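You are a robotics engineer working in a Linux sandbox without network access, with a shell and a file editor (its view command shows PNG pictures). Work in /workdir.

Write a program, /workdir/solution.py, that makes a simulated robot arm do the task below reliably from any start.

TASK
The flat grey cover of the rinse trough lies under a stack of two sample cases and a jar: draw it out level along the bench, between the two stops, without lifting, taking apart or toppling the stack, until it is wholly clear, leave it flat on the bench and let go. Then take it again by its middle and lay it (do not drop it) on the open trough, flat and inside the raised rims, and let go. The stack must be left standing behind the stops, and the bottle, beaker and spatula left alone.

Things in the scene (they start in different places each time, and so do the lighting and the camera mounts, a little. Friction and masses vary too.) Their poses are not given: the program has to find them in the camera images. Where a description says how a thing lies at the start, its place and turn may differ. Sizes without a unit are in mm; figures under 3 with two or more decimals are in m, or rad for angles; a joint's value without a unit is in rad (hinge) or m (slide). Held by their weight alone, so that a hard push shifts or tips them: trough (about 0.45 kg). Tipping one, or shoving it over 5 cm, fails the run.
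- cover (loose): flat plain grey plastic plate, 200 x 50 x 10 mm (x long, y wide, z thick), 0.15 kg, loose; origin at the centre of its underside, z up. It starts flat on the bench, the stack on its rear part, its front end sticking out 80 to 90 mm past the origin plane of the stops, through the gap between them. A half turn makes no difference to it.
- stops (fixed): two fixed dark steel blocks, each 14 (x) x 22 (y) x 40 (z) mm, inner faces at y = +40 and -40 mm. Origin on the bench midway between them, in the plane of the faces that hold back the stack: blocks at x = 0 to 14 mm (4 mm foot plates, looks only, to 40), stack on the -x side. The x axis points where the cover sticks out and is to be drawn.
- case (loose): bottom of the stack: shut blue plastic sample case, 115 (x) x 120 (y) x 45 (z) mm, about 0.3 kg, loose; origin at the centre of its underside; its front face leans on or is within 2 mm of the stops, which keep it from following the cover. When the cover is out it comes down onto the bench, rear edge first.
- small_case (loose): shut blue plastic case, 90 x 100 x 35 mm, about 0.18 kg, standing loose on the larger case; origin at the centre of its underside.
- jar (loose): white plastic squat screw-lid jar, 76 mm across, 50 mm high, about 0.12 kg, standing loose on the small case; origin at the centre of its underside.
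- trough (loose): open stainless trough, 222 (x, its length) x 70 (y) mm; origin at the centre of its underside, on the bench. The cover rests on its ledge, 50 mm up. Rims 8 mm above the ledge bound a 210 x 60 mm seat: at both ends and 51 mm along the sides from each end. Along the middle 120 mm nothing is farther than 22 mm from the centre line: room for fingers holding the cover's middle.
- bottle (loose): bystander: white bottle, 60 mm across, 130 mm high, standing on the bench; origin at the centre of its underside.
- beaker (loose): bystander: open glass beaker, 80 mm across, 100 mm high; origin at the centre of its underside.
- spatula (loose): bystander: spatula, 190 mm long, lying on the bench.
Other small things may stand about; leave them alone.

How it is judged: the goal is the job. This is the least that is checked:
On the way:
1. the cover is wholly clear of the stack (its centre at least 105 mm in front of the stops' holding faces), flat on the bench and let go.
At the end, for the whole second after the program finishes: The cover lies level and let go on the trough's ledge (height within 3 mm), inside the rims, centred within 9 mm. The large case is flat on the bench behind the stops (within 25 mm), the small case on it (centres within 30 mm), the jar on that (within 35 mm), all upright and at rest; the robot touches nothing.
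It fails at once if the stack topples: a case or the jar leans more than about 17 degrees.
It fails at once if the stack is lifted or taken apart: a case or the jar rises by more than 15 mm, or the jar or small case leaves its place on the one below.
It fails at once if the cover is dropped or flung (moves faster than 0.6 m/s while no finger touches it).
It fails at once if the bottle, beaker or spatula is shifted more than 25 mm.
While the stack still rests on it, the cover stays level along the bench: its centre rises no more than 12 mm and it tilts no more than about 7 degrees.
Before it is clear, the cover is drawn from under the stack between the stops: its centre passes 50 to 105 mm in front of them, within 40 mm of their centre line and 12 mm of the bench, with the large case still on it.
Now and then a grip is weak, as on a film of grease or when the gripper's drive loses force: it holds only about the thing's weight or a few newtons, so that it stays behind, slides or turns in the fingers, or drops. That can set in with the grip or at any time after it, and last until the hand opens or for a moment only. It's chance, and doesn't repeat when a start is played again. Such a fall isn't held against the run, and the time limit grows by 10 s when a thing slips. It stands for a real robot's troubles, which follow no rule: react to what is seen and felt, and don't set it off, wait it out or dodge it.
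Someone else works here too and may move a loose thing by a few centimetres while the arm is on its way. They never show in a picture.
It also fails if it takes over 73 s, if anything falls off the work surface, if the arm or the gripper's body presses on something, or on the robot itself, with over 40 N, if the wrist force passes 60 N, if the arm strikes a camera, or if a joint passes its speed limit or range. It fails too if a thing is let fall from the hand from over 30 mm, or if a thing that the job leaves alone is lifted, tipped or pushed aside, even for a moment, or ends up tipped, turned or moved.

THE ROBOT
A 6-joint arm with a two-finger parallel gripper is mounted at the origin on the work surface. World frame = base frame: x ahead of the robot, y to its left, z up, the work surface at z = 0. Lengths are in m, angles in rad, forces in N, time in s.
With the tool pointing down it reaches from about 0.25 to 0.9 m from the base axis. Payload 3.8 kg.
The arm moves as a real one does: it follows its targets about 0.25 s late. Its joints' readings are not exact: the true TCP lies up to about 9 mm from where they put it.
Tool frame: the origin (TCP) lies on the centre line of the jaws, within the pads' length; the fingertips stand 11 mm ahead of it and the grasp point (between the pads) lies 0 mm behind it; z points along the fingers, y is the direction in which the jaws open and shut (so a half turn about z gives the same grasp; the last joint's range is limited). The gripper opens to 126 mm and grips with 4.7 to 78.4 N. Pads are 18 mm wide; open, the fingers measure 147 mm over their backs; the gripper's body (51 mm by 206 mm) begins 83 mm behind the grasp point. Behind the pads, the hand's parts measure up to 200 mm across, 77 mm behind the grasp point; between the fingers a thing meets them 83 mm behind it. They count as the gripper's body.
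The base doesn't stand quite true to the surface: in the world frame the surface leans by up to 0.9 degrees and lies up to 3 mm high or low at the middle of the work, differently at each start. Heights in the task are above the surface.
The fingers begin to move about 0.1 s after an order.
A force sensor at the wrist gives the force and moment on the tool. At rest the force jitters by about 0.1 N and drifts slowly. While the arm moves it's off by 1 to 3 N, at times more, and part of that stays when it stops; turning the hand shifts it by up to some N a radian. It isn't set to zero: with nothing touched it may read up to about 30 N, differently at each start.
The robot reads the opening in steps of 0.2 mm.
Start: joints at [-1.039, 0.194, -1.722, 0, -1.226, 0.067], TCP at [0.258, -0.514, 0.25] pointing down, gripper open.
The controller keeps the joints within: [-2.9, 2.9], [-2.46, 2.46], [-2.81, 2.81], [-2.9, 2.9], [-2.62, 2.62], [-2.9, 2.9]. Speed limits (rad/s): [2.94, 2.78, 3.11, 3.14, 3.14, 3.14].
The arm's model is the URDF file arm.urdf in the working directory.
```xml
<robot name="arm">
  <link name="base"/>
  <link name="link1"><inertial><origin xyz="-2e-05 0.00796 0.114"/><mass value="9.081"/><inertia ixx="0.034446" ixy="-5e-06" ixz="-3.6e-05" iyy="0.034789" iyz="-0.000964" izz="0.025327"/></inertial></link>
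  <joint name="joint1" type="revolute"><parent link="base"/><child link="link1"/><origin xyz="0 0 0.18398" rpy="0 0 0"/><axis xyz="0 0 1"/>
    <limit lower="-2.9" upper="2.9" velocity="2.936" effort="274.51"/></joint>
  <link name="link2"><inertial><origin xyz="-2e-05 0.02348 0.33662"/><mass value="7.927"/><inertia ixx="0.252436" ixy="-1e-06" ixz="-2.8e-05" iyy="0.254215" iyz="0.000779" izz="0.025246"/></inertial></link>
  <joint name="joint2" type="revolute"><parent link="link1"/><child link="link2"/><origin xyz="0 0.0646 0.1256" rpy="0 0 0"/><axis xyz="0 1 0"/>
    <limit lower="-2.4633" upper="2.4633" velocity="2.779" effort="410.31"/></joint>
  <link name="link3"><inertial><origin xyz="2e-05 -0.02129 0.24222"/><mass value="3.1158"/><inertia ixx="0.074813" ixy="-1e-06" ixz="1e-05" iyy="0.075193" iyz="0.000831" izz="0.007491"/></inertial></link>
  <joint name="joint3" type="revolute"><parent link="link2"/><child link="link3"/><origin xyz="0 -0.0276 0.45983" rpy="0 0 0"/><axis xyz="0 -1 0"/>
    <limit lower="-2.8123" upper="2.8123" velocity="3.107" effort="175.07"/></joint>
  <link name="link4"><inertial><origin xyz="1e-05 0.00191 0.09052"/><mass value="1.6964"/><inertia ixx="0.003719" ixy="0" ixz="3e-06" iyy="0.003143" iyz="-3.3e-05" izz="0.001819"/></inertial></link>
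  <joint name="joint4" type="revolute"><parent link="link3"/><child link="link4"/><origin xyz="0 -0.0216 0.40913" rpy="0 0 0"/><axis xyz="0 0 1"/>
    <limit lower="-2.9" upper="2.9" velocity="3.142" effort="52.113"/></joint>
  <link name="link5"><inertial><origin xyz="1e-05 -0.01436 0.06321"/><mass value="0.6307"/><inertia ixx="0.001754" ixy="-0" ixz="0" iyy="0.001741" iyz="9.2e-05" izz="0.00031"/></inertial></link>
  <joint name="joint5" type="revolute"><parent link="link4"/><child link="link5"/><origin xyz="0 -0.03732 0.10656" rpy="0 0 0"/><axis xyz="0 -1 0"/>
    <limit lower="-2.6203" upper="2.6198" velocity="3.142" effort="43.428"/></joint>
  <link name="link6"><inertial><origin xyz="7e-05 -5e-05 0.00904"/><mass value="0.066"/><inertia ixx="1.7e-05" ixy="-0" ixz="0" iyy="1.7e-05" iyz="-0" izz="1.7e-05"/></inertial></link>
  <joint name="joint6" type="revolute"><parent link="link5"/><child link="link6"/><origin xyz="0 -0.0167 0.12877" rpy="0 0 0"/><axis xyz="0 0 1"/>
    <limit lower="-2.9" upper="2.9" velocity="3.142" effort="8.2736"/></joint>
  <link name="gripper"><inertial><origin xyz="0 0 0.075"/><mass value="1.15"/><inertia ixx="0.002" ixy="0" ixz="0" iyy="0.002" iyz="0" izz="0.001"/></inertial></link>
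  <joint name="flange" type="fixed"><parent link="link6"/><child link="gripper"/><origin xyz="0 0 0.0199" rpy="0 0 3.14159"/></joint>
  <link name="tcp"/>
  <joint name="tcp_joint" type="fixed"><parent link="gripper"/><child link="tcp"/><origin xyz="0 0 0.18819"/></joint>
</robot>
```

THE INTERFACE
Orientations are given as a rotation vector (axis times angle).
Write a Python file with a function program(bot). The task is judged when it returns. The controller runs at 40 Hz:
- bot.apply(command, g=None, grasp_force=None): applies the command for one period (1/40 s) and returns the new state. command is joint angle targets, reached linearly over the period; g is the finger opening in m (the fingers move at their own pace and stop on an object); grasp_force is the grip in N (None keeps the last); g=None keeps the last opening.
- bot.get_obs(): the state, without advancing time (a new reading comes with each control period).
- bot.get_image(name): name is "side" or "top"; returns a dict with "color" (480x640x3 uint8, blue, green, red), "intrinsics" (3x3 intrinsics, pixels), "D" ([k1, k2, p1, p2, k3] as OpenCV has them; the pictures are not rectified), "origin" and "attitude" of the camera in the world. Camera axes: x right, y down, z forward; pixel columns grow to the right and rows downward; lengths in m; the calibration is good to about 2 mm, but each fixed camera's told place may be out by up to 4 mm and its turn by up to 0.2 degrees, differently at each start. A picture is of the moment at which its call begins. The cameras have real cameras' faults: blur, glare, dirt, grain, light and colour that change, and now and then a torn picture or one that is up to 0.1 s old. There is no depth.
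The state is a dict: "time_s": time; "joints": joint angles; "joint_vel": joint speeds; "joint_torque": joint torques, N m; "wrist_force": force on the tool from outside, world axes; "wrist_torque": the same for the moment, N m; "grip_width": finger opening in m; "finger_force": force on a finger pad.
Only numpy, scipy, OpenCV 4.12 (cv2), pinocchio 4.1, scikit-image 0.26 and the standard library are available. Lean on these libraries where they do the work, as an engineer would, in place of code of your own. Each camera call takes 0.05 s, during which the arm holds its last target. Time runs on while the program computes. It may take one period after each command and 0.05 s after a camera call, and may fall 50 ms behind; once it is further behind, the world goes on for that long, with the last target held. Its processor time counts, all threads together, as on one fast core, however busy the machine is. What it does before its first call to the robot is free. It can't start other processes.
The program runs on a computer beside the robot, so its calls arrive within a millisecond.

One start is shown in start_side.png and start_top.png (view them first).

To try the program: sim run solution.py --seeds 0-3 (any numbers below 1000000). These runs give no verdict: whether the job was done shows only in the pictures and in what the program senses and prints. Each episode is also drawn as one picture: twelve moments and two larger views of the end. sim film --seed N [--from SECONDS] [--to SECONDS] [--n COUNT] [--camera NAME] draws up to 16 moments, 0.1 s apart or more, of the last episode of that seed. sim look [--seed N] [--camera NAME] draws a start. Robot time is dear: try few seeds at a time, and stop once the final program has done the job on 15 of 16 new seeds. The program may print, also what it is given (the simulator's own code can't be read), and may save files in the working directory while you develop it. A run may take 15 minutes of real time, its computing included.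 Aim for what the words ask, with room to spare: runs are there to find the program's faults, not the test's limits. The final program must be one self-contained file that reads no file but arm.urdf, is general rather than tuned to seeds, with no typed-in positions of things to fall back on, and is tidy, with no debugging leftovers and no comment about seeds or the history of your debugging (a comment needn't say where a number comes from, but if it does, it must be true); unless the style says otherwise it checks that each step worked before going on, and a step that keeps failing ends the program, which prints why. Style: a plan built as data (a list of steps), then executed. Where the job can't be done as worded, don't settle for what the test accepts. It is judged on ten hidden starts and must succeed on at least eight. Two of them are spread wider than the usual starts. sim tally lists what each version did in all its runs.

View /workdir/start_side.png

View /workdir/start_top.png

```bash
cd /workdir; ls -la; cat arm.urdf | head -60; sim --help; nproc; python3 -c "import matplotlib" 
```

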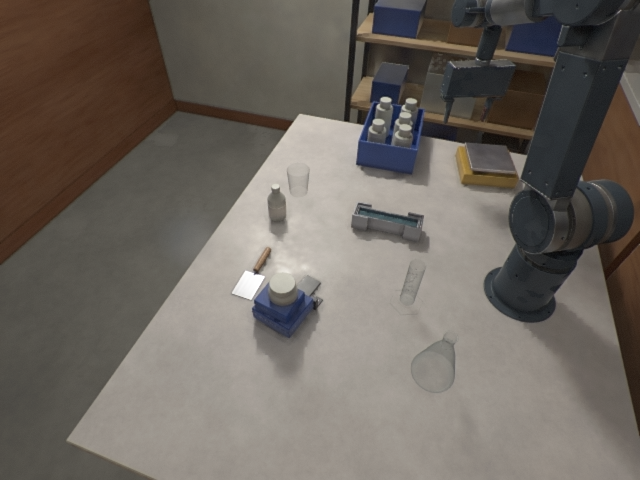

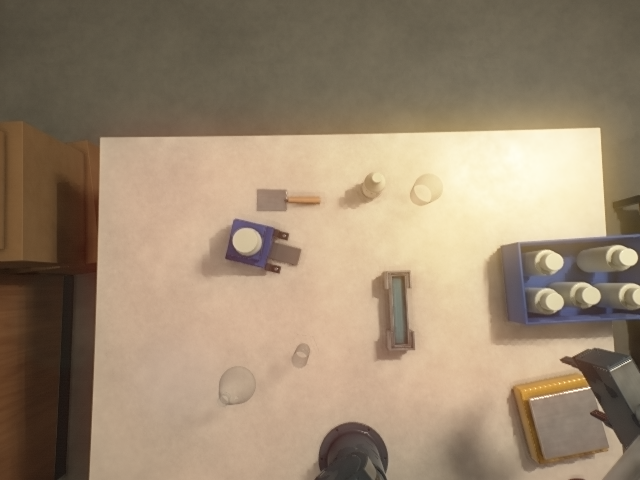

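```text
total 656
drwxr-xr-x  3 agent agent   4096 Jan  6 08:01 .
drwxr-xr-x 23 root  root    4096 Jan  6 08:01 ..
-rw-r--r--  1 agent agent   3054 Jan  1  1970 arm.urdf
drwxr-xr-x  2 agent agent   4096 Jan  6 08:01 pics
-rw-r--r--  1 agent agent 345864 Jan  1  1970 start_side.png
-rw-r--r--  1 agent agent 303237 Jan  1  1970 start_top.png
<robot name="arm">
  <link name="base"/>
  <link name="link1"><inertial><origin xyz="-2e-05 0.00796 0.114"/><mass value="9.081"/><inertia ixx="0.034446" ixy="-5e-06" ixz="-3.6e-05" iyy="0.034789" iyz="-0.000964" izz="0.025327"/></inertial></link>
  <joint name="joint1" type="revolute"><parent link="base"/><child link="link1"/><origin xyz="0 0 0.18398" rpy="0 0 0"/><axis xyz="0 0 1"/>
    <limit lower="-2.9" upper="2.9" velocity="2.936" effort="274.51"/></joint>
  <link name="link2"><inertial><origin xyz="-2e-05 0.02348 0.33662"/><mass value="7.927"/><inertia ixx="0.252436" ixy="-1e-06" ixz="-2.8e-05" iyy="0.254215" iyz="0.000779" izz="0.025246"/></inertial></link>
  <joint name="joint2" type="revolute"><parent link="link1"/><child link="link2"/><origin xyz="0 0.0646 0.1256" rpy="0 0 0"/><axis xyz="0 1 0"/>
    <limit lower="-2.4633" upper="2.4633" velocity="2.779" effort="410.31"/></joint>
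  <link name="link3"><inertial><origin xyz="2e-05 -0.02129 0.24222"/><mass value="3.1158"/><inertia ixx="0.074813" ixy="-1e-06" ixz="1e-05" iyy="0.075193" iyz="0.000831" izz="0.007491"/></inertial></link>
  <joint name="joint3" type="revolute"><parent link="link2"/><child link="link3"/><origin xyz="0 -0.0276 0.45983" rpy="0 0 0"/><axis xyz="0 -1 0"/>
    <limit lower="-2.8123" upper="2.8123" velocity="3.107" effort="175.07"/></joint>
  <link name="link4"><inertial><origin xyz="1e-05 0.00191 0.09052"/><mass value="1.6964"/><inertia ixx="0.003719" ixy="0" ixz="3e-06" iyy="0.003143" iyz="-3.3e-05" izz="0.001819"/></inertial></link>
  <joint name="joint4" type="revolute"><parent link="link3"/><child link="link4"/><origin xyz="0 -0.0216 0.40913" rpy="0 0 0"/><axis xyz="0 0 1"/>
    <limit lower="-2.9" upper="2.9" velocity="3.142" effort="52.113"/></joint>
  <link name="link5"><inertial><origin xyz="1e-05 -0.01436 0.06321"/><mass value="0.6307"/><inertia ixx="0.001754" ixy="-0" ixz="0" iyy="0.001741" iyz="9.2e-05" izz="0.00031"/></inertial></link>
  <joint name="joint5" type="revolute"><parent link="link4"/><child link="link5"/><origin xyz="0 -0.03732 0.10656" rpy="0 0 0"/><axis xyz="0 -1 0"/>
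    <limit lower="-2.6203" upper="2.6198" velocity="3.142" effort="43.428"/></joint>
  <link name="link6"><inertial><origin xyz="7e-05 -5e-05 0.00904"/><mass value="0.066"/><inertia ixx="1.7e-05" ixy="-0" ixz="0" iyy="1.7e-05" iyz="-0" izz="1.7e-05"/></inertial></link>
  <joint name="joint6" type="revolute"><parent link="link5"/><child link="link6"/><origin xyz="0 -0.0167 0.12877" rpy="0 0 0"/><axis xyz="0 0 1"/>
    <limit lower="-2.9" upper="2.9" velocity="3.142" effort="8.2736"/></joint>
  <link name="gripper"><inertial><origin xyz="0 0 0.075"/><mass value="1.15"/><inertia ixx="0.002" ixy="0" ixz="0" iyy="0.002" iyz="0" izz="0.001"/></inertial></link>
  <joint name="flange" type="fixed"><parent link="link6"/><child link="gripper"/><origin xyz="0 0 0.0199" rpy="0 0 3.14159"/></joint>
  <link name="tcp"/>
  <joint name="tcp_joint" type="fixed"><parent link="gripper"/><child link="tcp"/><origin xyz="0 0 0.18819"/></joint>
</robot>usage: sim [-h] {run,look,film,tally} ...

positional arguments:
  {run,look,film,tally}

options:
  -h, --help            show this help message and exit
4
Traceback (most recent call last):
  File "<string>", line 1, in <module>
    import matplotlib
ModuleNotFoundError: No module named 'matplotlib'
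```

```bash
cd /workdir; sim run --help; sim look --help; sim film --help; sim tally; sim look --seed 1; ls pics
```

```text
usage: sim run [-h] [--seeds SEEDS] [--film] program

positional arguments:
  program

options:
  -h, --help     show this help message and exit
  --seeds SEEDS
  --film
usage: sim look [-h] [--seed SEED] [--camera CAMERA]

options:
  -h, --help       show this help message and exit
  --seed SEED
  --camera CAMERA
usage: sim film [-h] [--seed SEED] [--from START] [--to STOP] [--n N]
                [--camera CAMERA]

options:
  -h, --help       show this help message and exit
  --seed SEED
  --from START
  --to STOP
  --n N
  --camera CAMERA
no runs yet
picture: /workdir/pics/look_1.png
look_1.png
```

```bash
cd /workdir; for s in 2 3 4 5 6 7 8 9 10 11 12; do sim look --seed $s; done; python3 -c "
import cv2;print(cv2.imread('pics/look_1.png').shape)"; sim look --seed 1 --camera top; ls pics
```

View /workdir/pics/look_2.png

```text
picture: /workdir/pics/look_2.png
picture: /workdir/pics/look_3.png
picture: /workdir/pics/look_4.png
picture: /workdir/pics/look_5.png
picture: /workdir/pics/look_6.png
picture: /workdir/pics/look_7.png
picture: /workdir/pics/look_8.png
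picture: /workdir/pics/look_9.png
picture: /workdir/pics/look_10.png
picture: /workdir/pics/look_11.png
picture: /workdir/pics/look_12.png
(480, 640, 3)
picture: /workdir/pics/look_13.png
look_1.png
look_10.png
look_11.png
look_12.png
look_13.png
look_2.png
look_3.png
look_4.png
look_5.png
look_6.png
look_7.png
look_8.png
look_9.png
```

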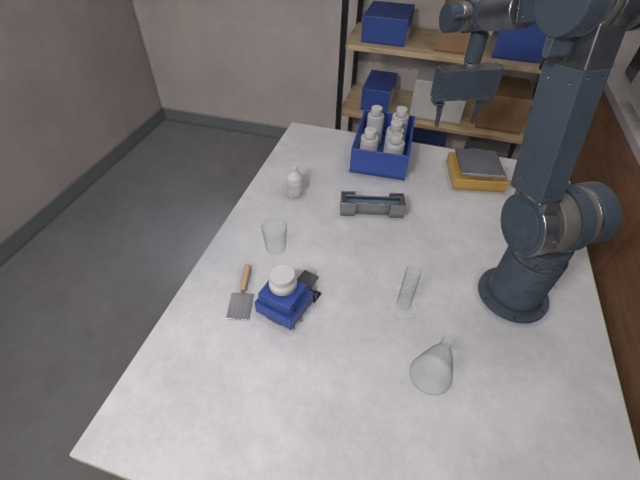

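```bash
cd /workdir; mkdir -p data looks; for s in $(seq 0 23); do f=$(sim look --seed $s --camera top | awk '{print $2}'); cp $f looks/top_$s.png; done
python3 -c "
import cv2,numpy as np
ims=[cv2.imread(f'looks/top_{s}.png')[100:460,130:530] for s in range(24)]
for k in range(2):
  cv2.imwrite(f'm{k}.png',np.vstack([np.hstack(ims[k*12+r*4:k*12+r*4+4]) for r in range(3)]))
"
cat > cap.py <<'E'
import numpy as np, pickle, time
def program(bot):
    o=bot.get_obs(); print(o)
    ims={n:[bot.get_image(n) for i in range(4)] for n in ('top','side')}
    for n in ims: print(n,{k:v for k,v in ims[n][0].items() if k!='color'})
    pickle.dump(ims,open(f'data/cap_{time.time():.2f}.pkl','wb'))
E
sim run cap.py --seeds 0-1; ls data
```

View /workdir/m0.png

View /workdir/m1.png

```text
seed 0: ran (1.7 s)
  peaks (forces smoothed over 0.04 s; joint_speed as a share of its limit): {'wrist_N': 0.09, 'joint_speed': 0.0}
  printed:
    {'time_s': 0.0, 'joints': array([-1.03879800e+00,  1.94210853e-01, -1.72332145e+00,  7.63409887e-05,
           -1.22569881e+00,  6.71933993e-02]), 'joint_vel': array([ 0.00069491, -0.00047562,  0.00959131, -0.00130779, -0.00213739,
            0.00019534]), 'joint_torque': array([-1.64640663e-01, -3.42548833e+01,  3.43133262e+01, -9.02751491e-01,
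           -2.13610803e-02,  1.02429168e-02]), 'wrist_force': array([  4.19365614,   8.06028845, -13.50098789]), 'wrist_torque': array([ 0.24614423, -0.01676006,  0.06703196]), 'finger_force': 0.0, 'grip_width': 0.12617}
    top {'intrinsics': array([[409.2,   0. , 322.6],
           [  0. , 409.2, 253.4],
           [  0. ,   0. ,   1. ]]), 'D': array([0.0384, 0.    , 0.    , 0.    , 0.    ]), 'origin': array([0.49569437, 0.04620838, 1.21857942]), 'attitude': array([-2.16484031,  2.17831919, -0.09351657])}
    side {'intrinsics': array([[393.66,   0.  , 311.07],
           [  0.  , 392.64, 241.75],
           [  0.  ,   0.  ,   1.  ]]), 'D': array([-0.05142,  0.05377, -0.00019,  0.00067, -0.01749]), 'origin': array([0.37963622, 0.80846871, 0.91134618]), 'attitude': array([-0.42672446,  2.79621763, -1.11841397])}
seed 1: ran (1.7 s)
  peaks (forces smoothed over 0.04 s; joint_speed as a share of its limit): {'wrist_N': 0.02, 'joint_speed': 0.0}
  printed:
    {'time_s': 0.0, 'joints': array([-1.03880639e+00,  1.94219364e-01, -1.72382321e+00,  6.97427893e-05,
           -1.22569661e+00,  6.72014917e-02]), 'joint_vel': array([-2.59798343e-04,  4.20545344e-04, -1.21440227e-03,  1.33955226e-05,
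            1.44215130e-03,  1.31351200e-03]), 'joint_torque': array([ 3.79894068e-01, -3.43579685e+01,  2.34025923e+01, -8.56140454e-01,
            4.78787232e-03,  2.38724544e-02]), 'wrist_force': array([ 1.20033289, -7.68405019, -3.48141074]), 'wrist_torque': array([0.02155925, 0.007047  , 0.00015081]), 'finger_force': 0.0, 'grip_width': 0.12617}
    top {'intrinsics': array([[409.2,   0. , 322.6],
           [  0. , 409.2, 253.4],
           [  0. ,   0. ,   1. ]]), 'D': array([0.0384, 0.    , 0.    , 0.    , 0.    ]), 'origin': array([0.49574499, 0.06721944, 1.23981803]), 'attitude': array([-2.15395068,  2.19790237, -0.09769644])}
    side {'intrinsics': array([[393.66,   0.  , 311.07],
           [  0.  , 392.64, 241.75],
           [  0.  ,   0.  ,   1.  ]]), 'D': array([-0.05142,  0.05377, -0.00019,  0.00067, -0.01749]), 'origin': array([0.39031027, 0.83134229, 0.91838407]), 'attitude': array([-0.37107813,  2.80522608, -1.11489073])}
2 run
cap_1799222850.82.pkl
cap_1799222852.44.pkl
```

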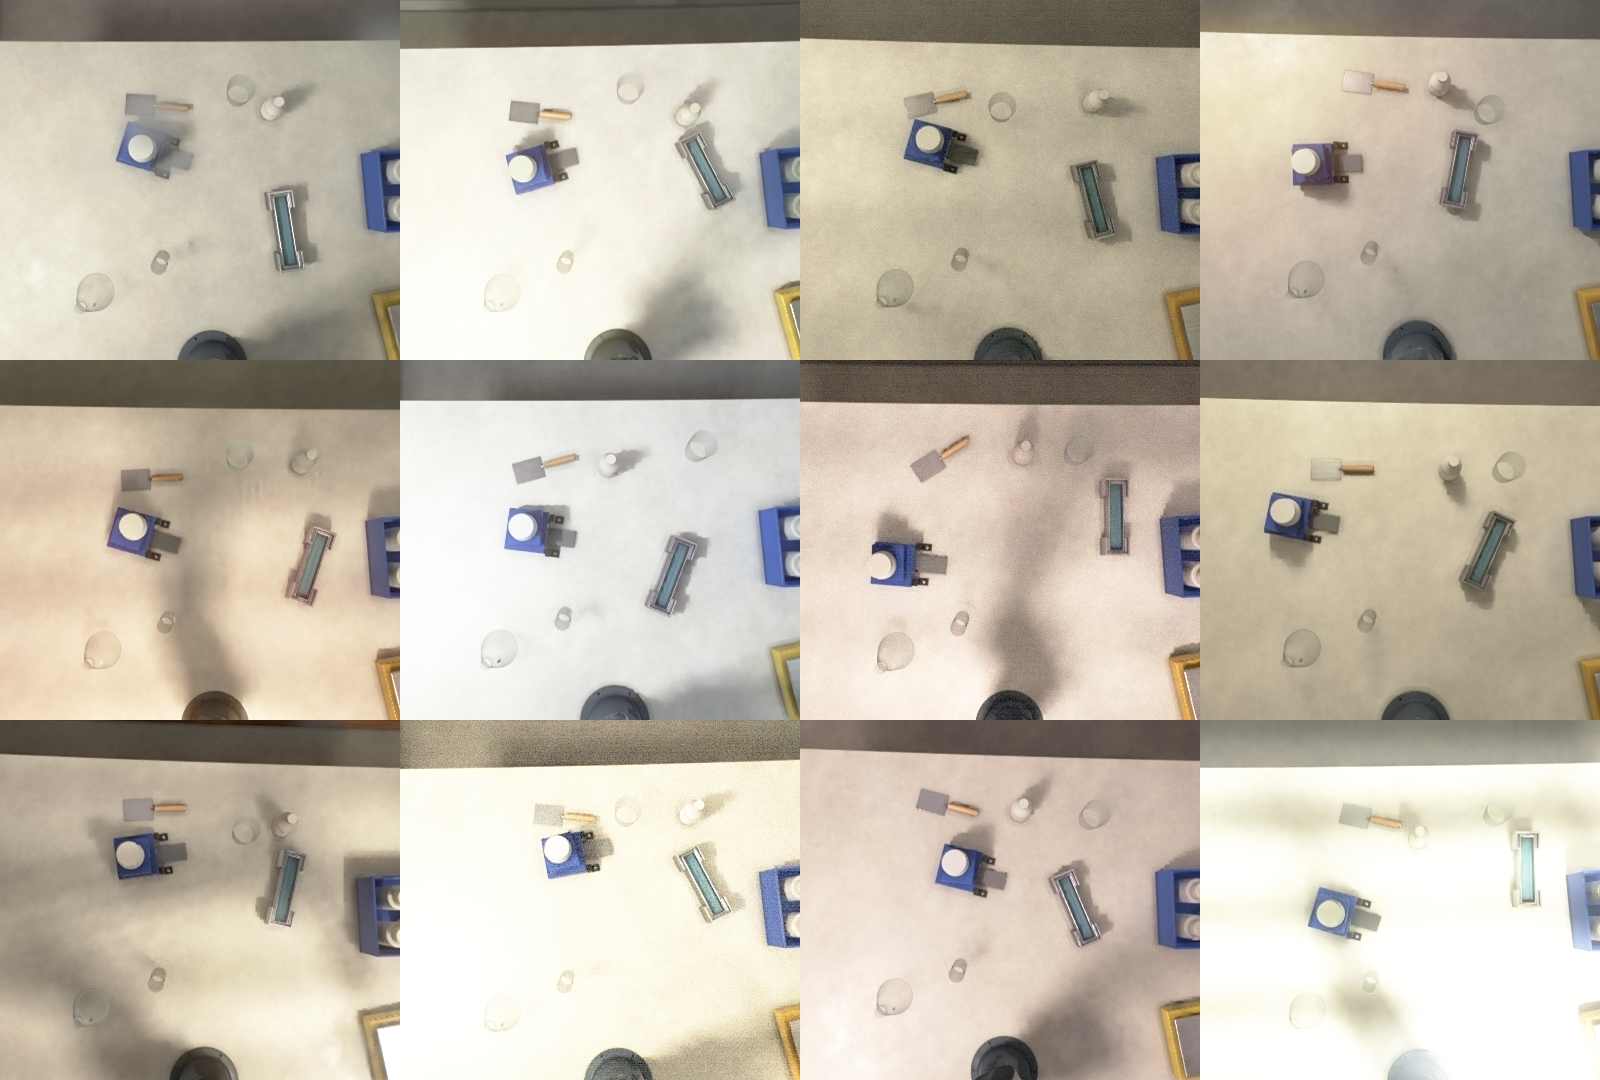

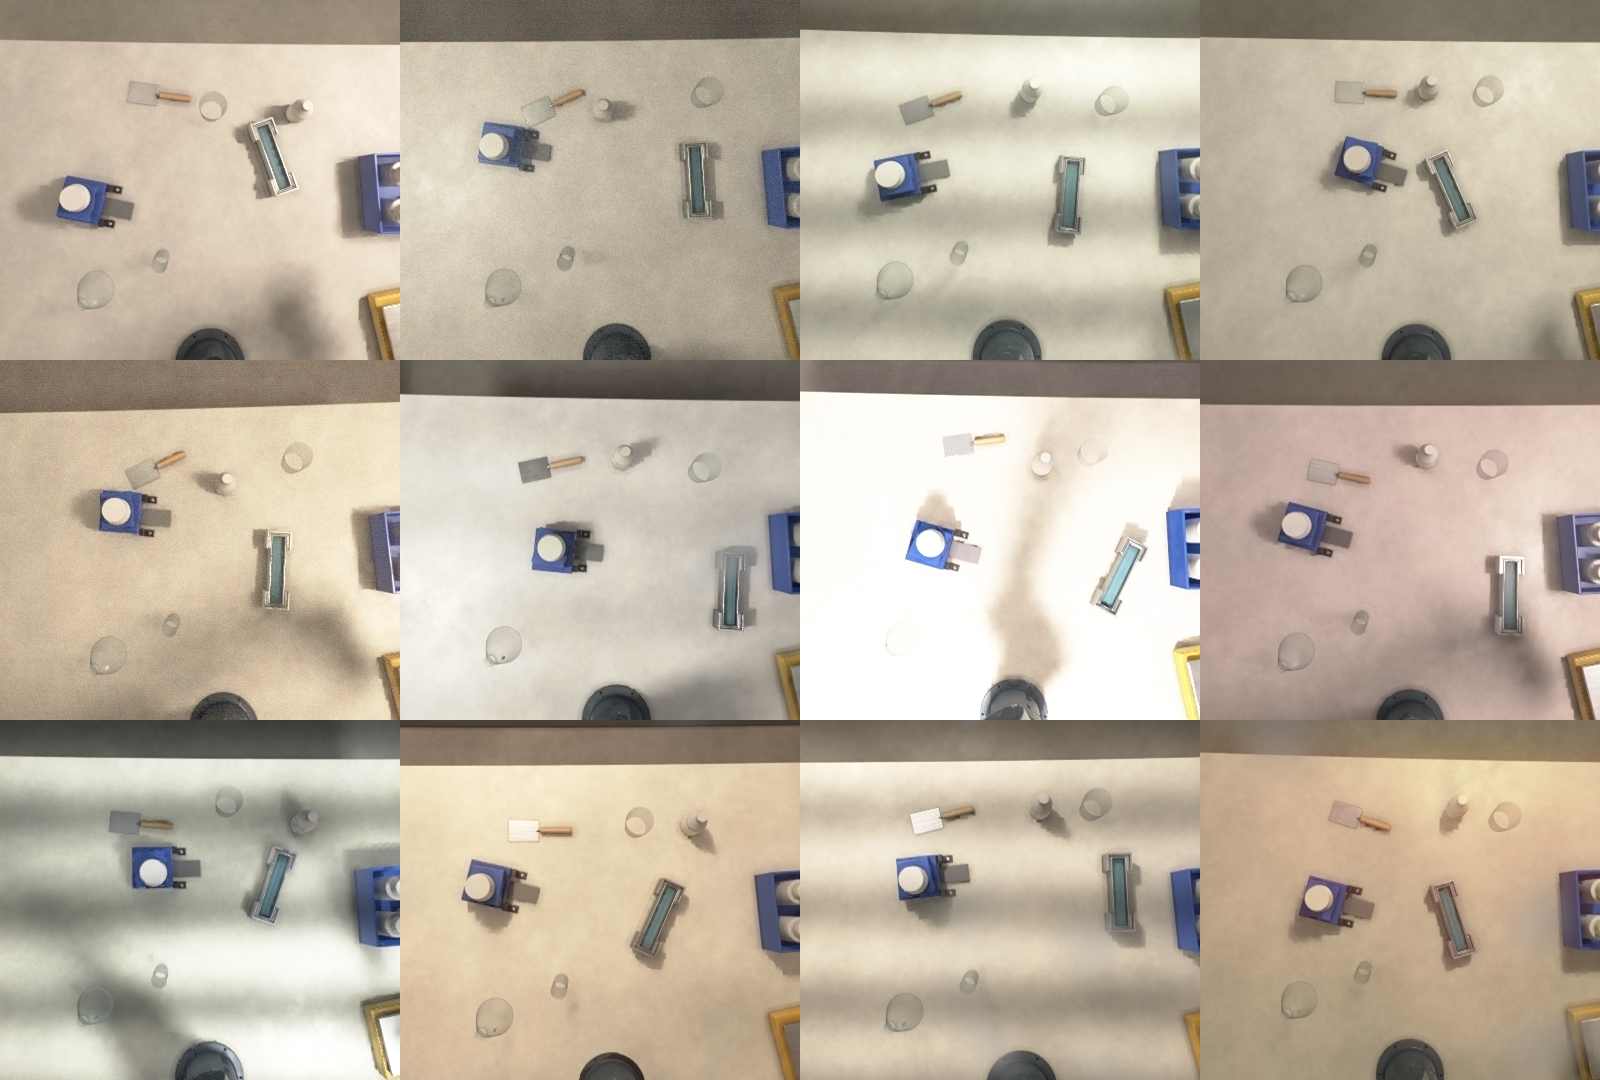

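```bash
cd /workdir; python3 -c "
import cv2,numpy as np,pickle,glob
a=cv2.resize(cv2.imread('looks/top_15.png')[210:350,240:440],None,fx=5,fy=5,interpolation=cv2.INTER_CUBIC)
cv2.imwrite('z.png',a)
d=pickle.load(open(sorted(glob.glob('data/cap*'))[0],'rb'))
t=np.mean([i['color'] for i in d['top']],0).astype('uint8');s=np.mean([i['color'] for i in d['side']],0).astype('uint8')
cv2.imwrite('z2.png',np.vstack([cv2.resize(t[200:380,230:460],None,fx=5,fy=5,interpolation=cv2.INTER_CUBIC),cv2.resize(s[170:350,220:450],None,fx=5,fy=5,interpolation=cv2.INTER_CUBIC)]))
"; sim look --seed 15
```

View /workdir/z.png

View /workdir/z2.png

```text
picture: /workdir/pics/look_38.png
```

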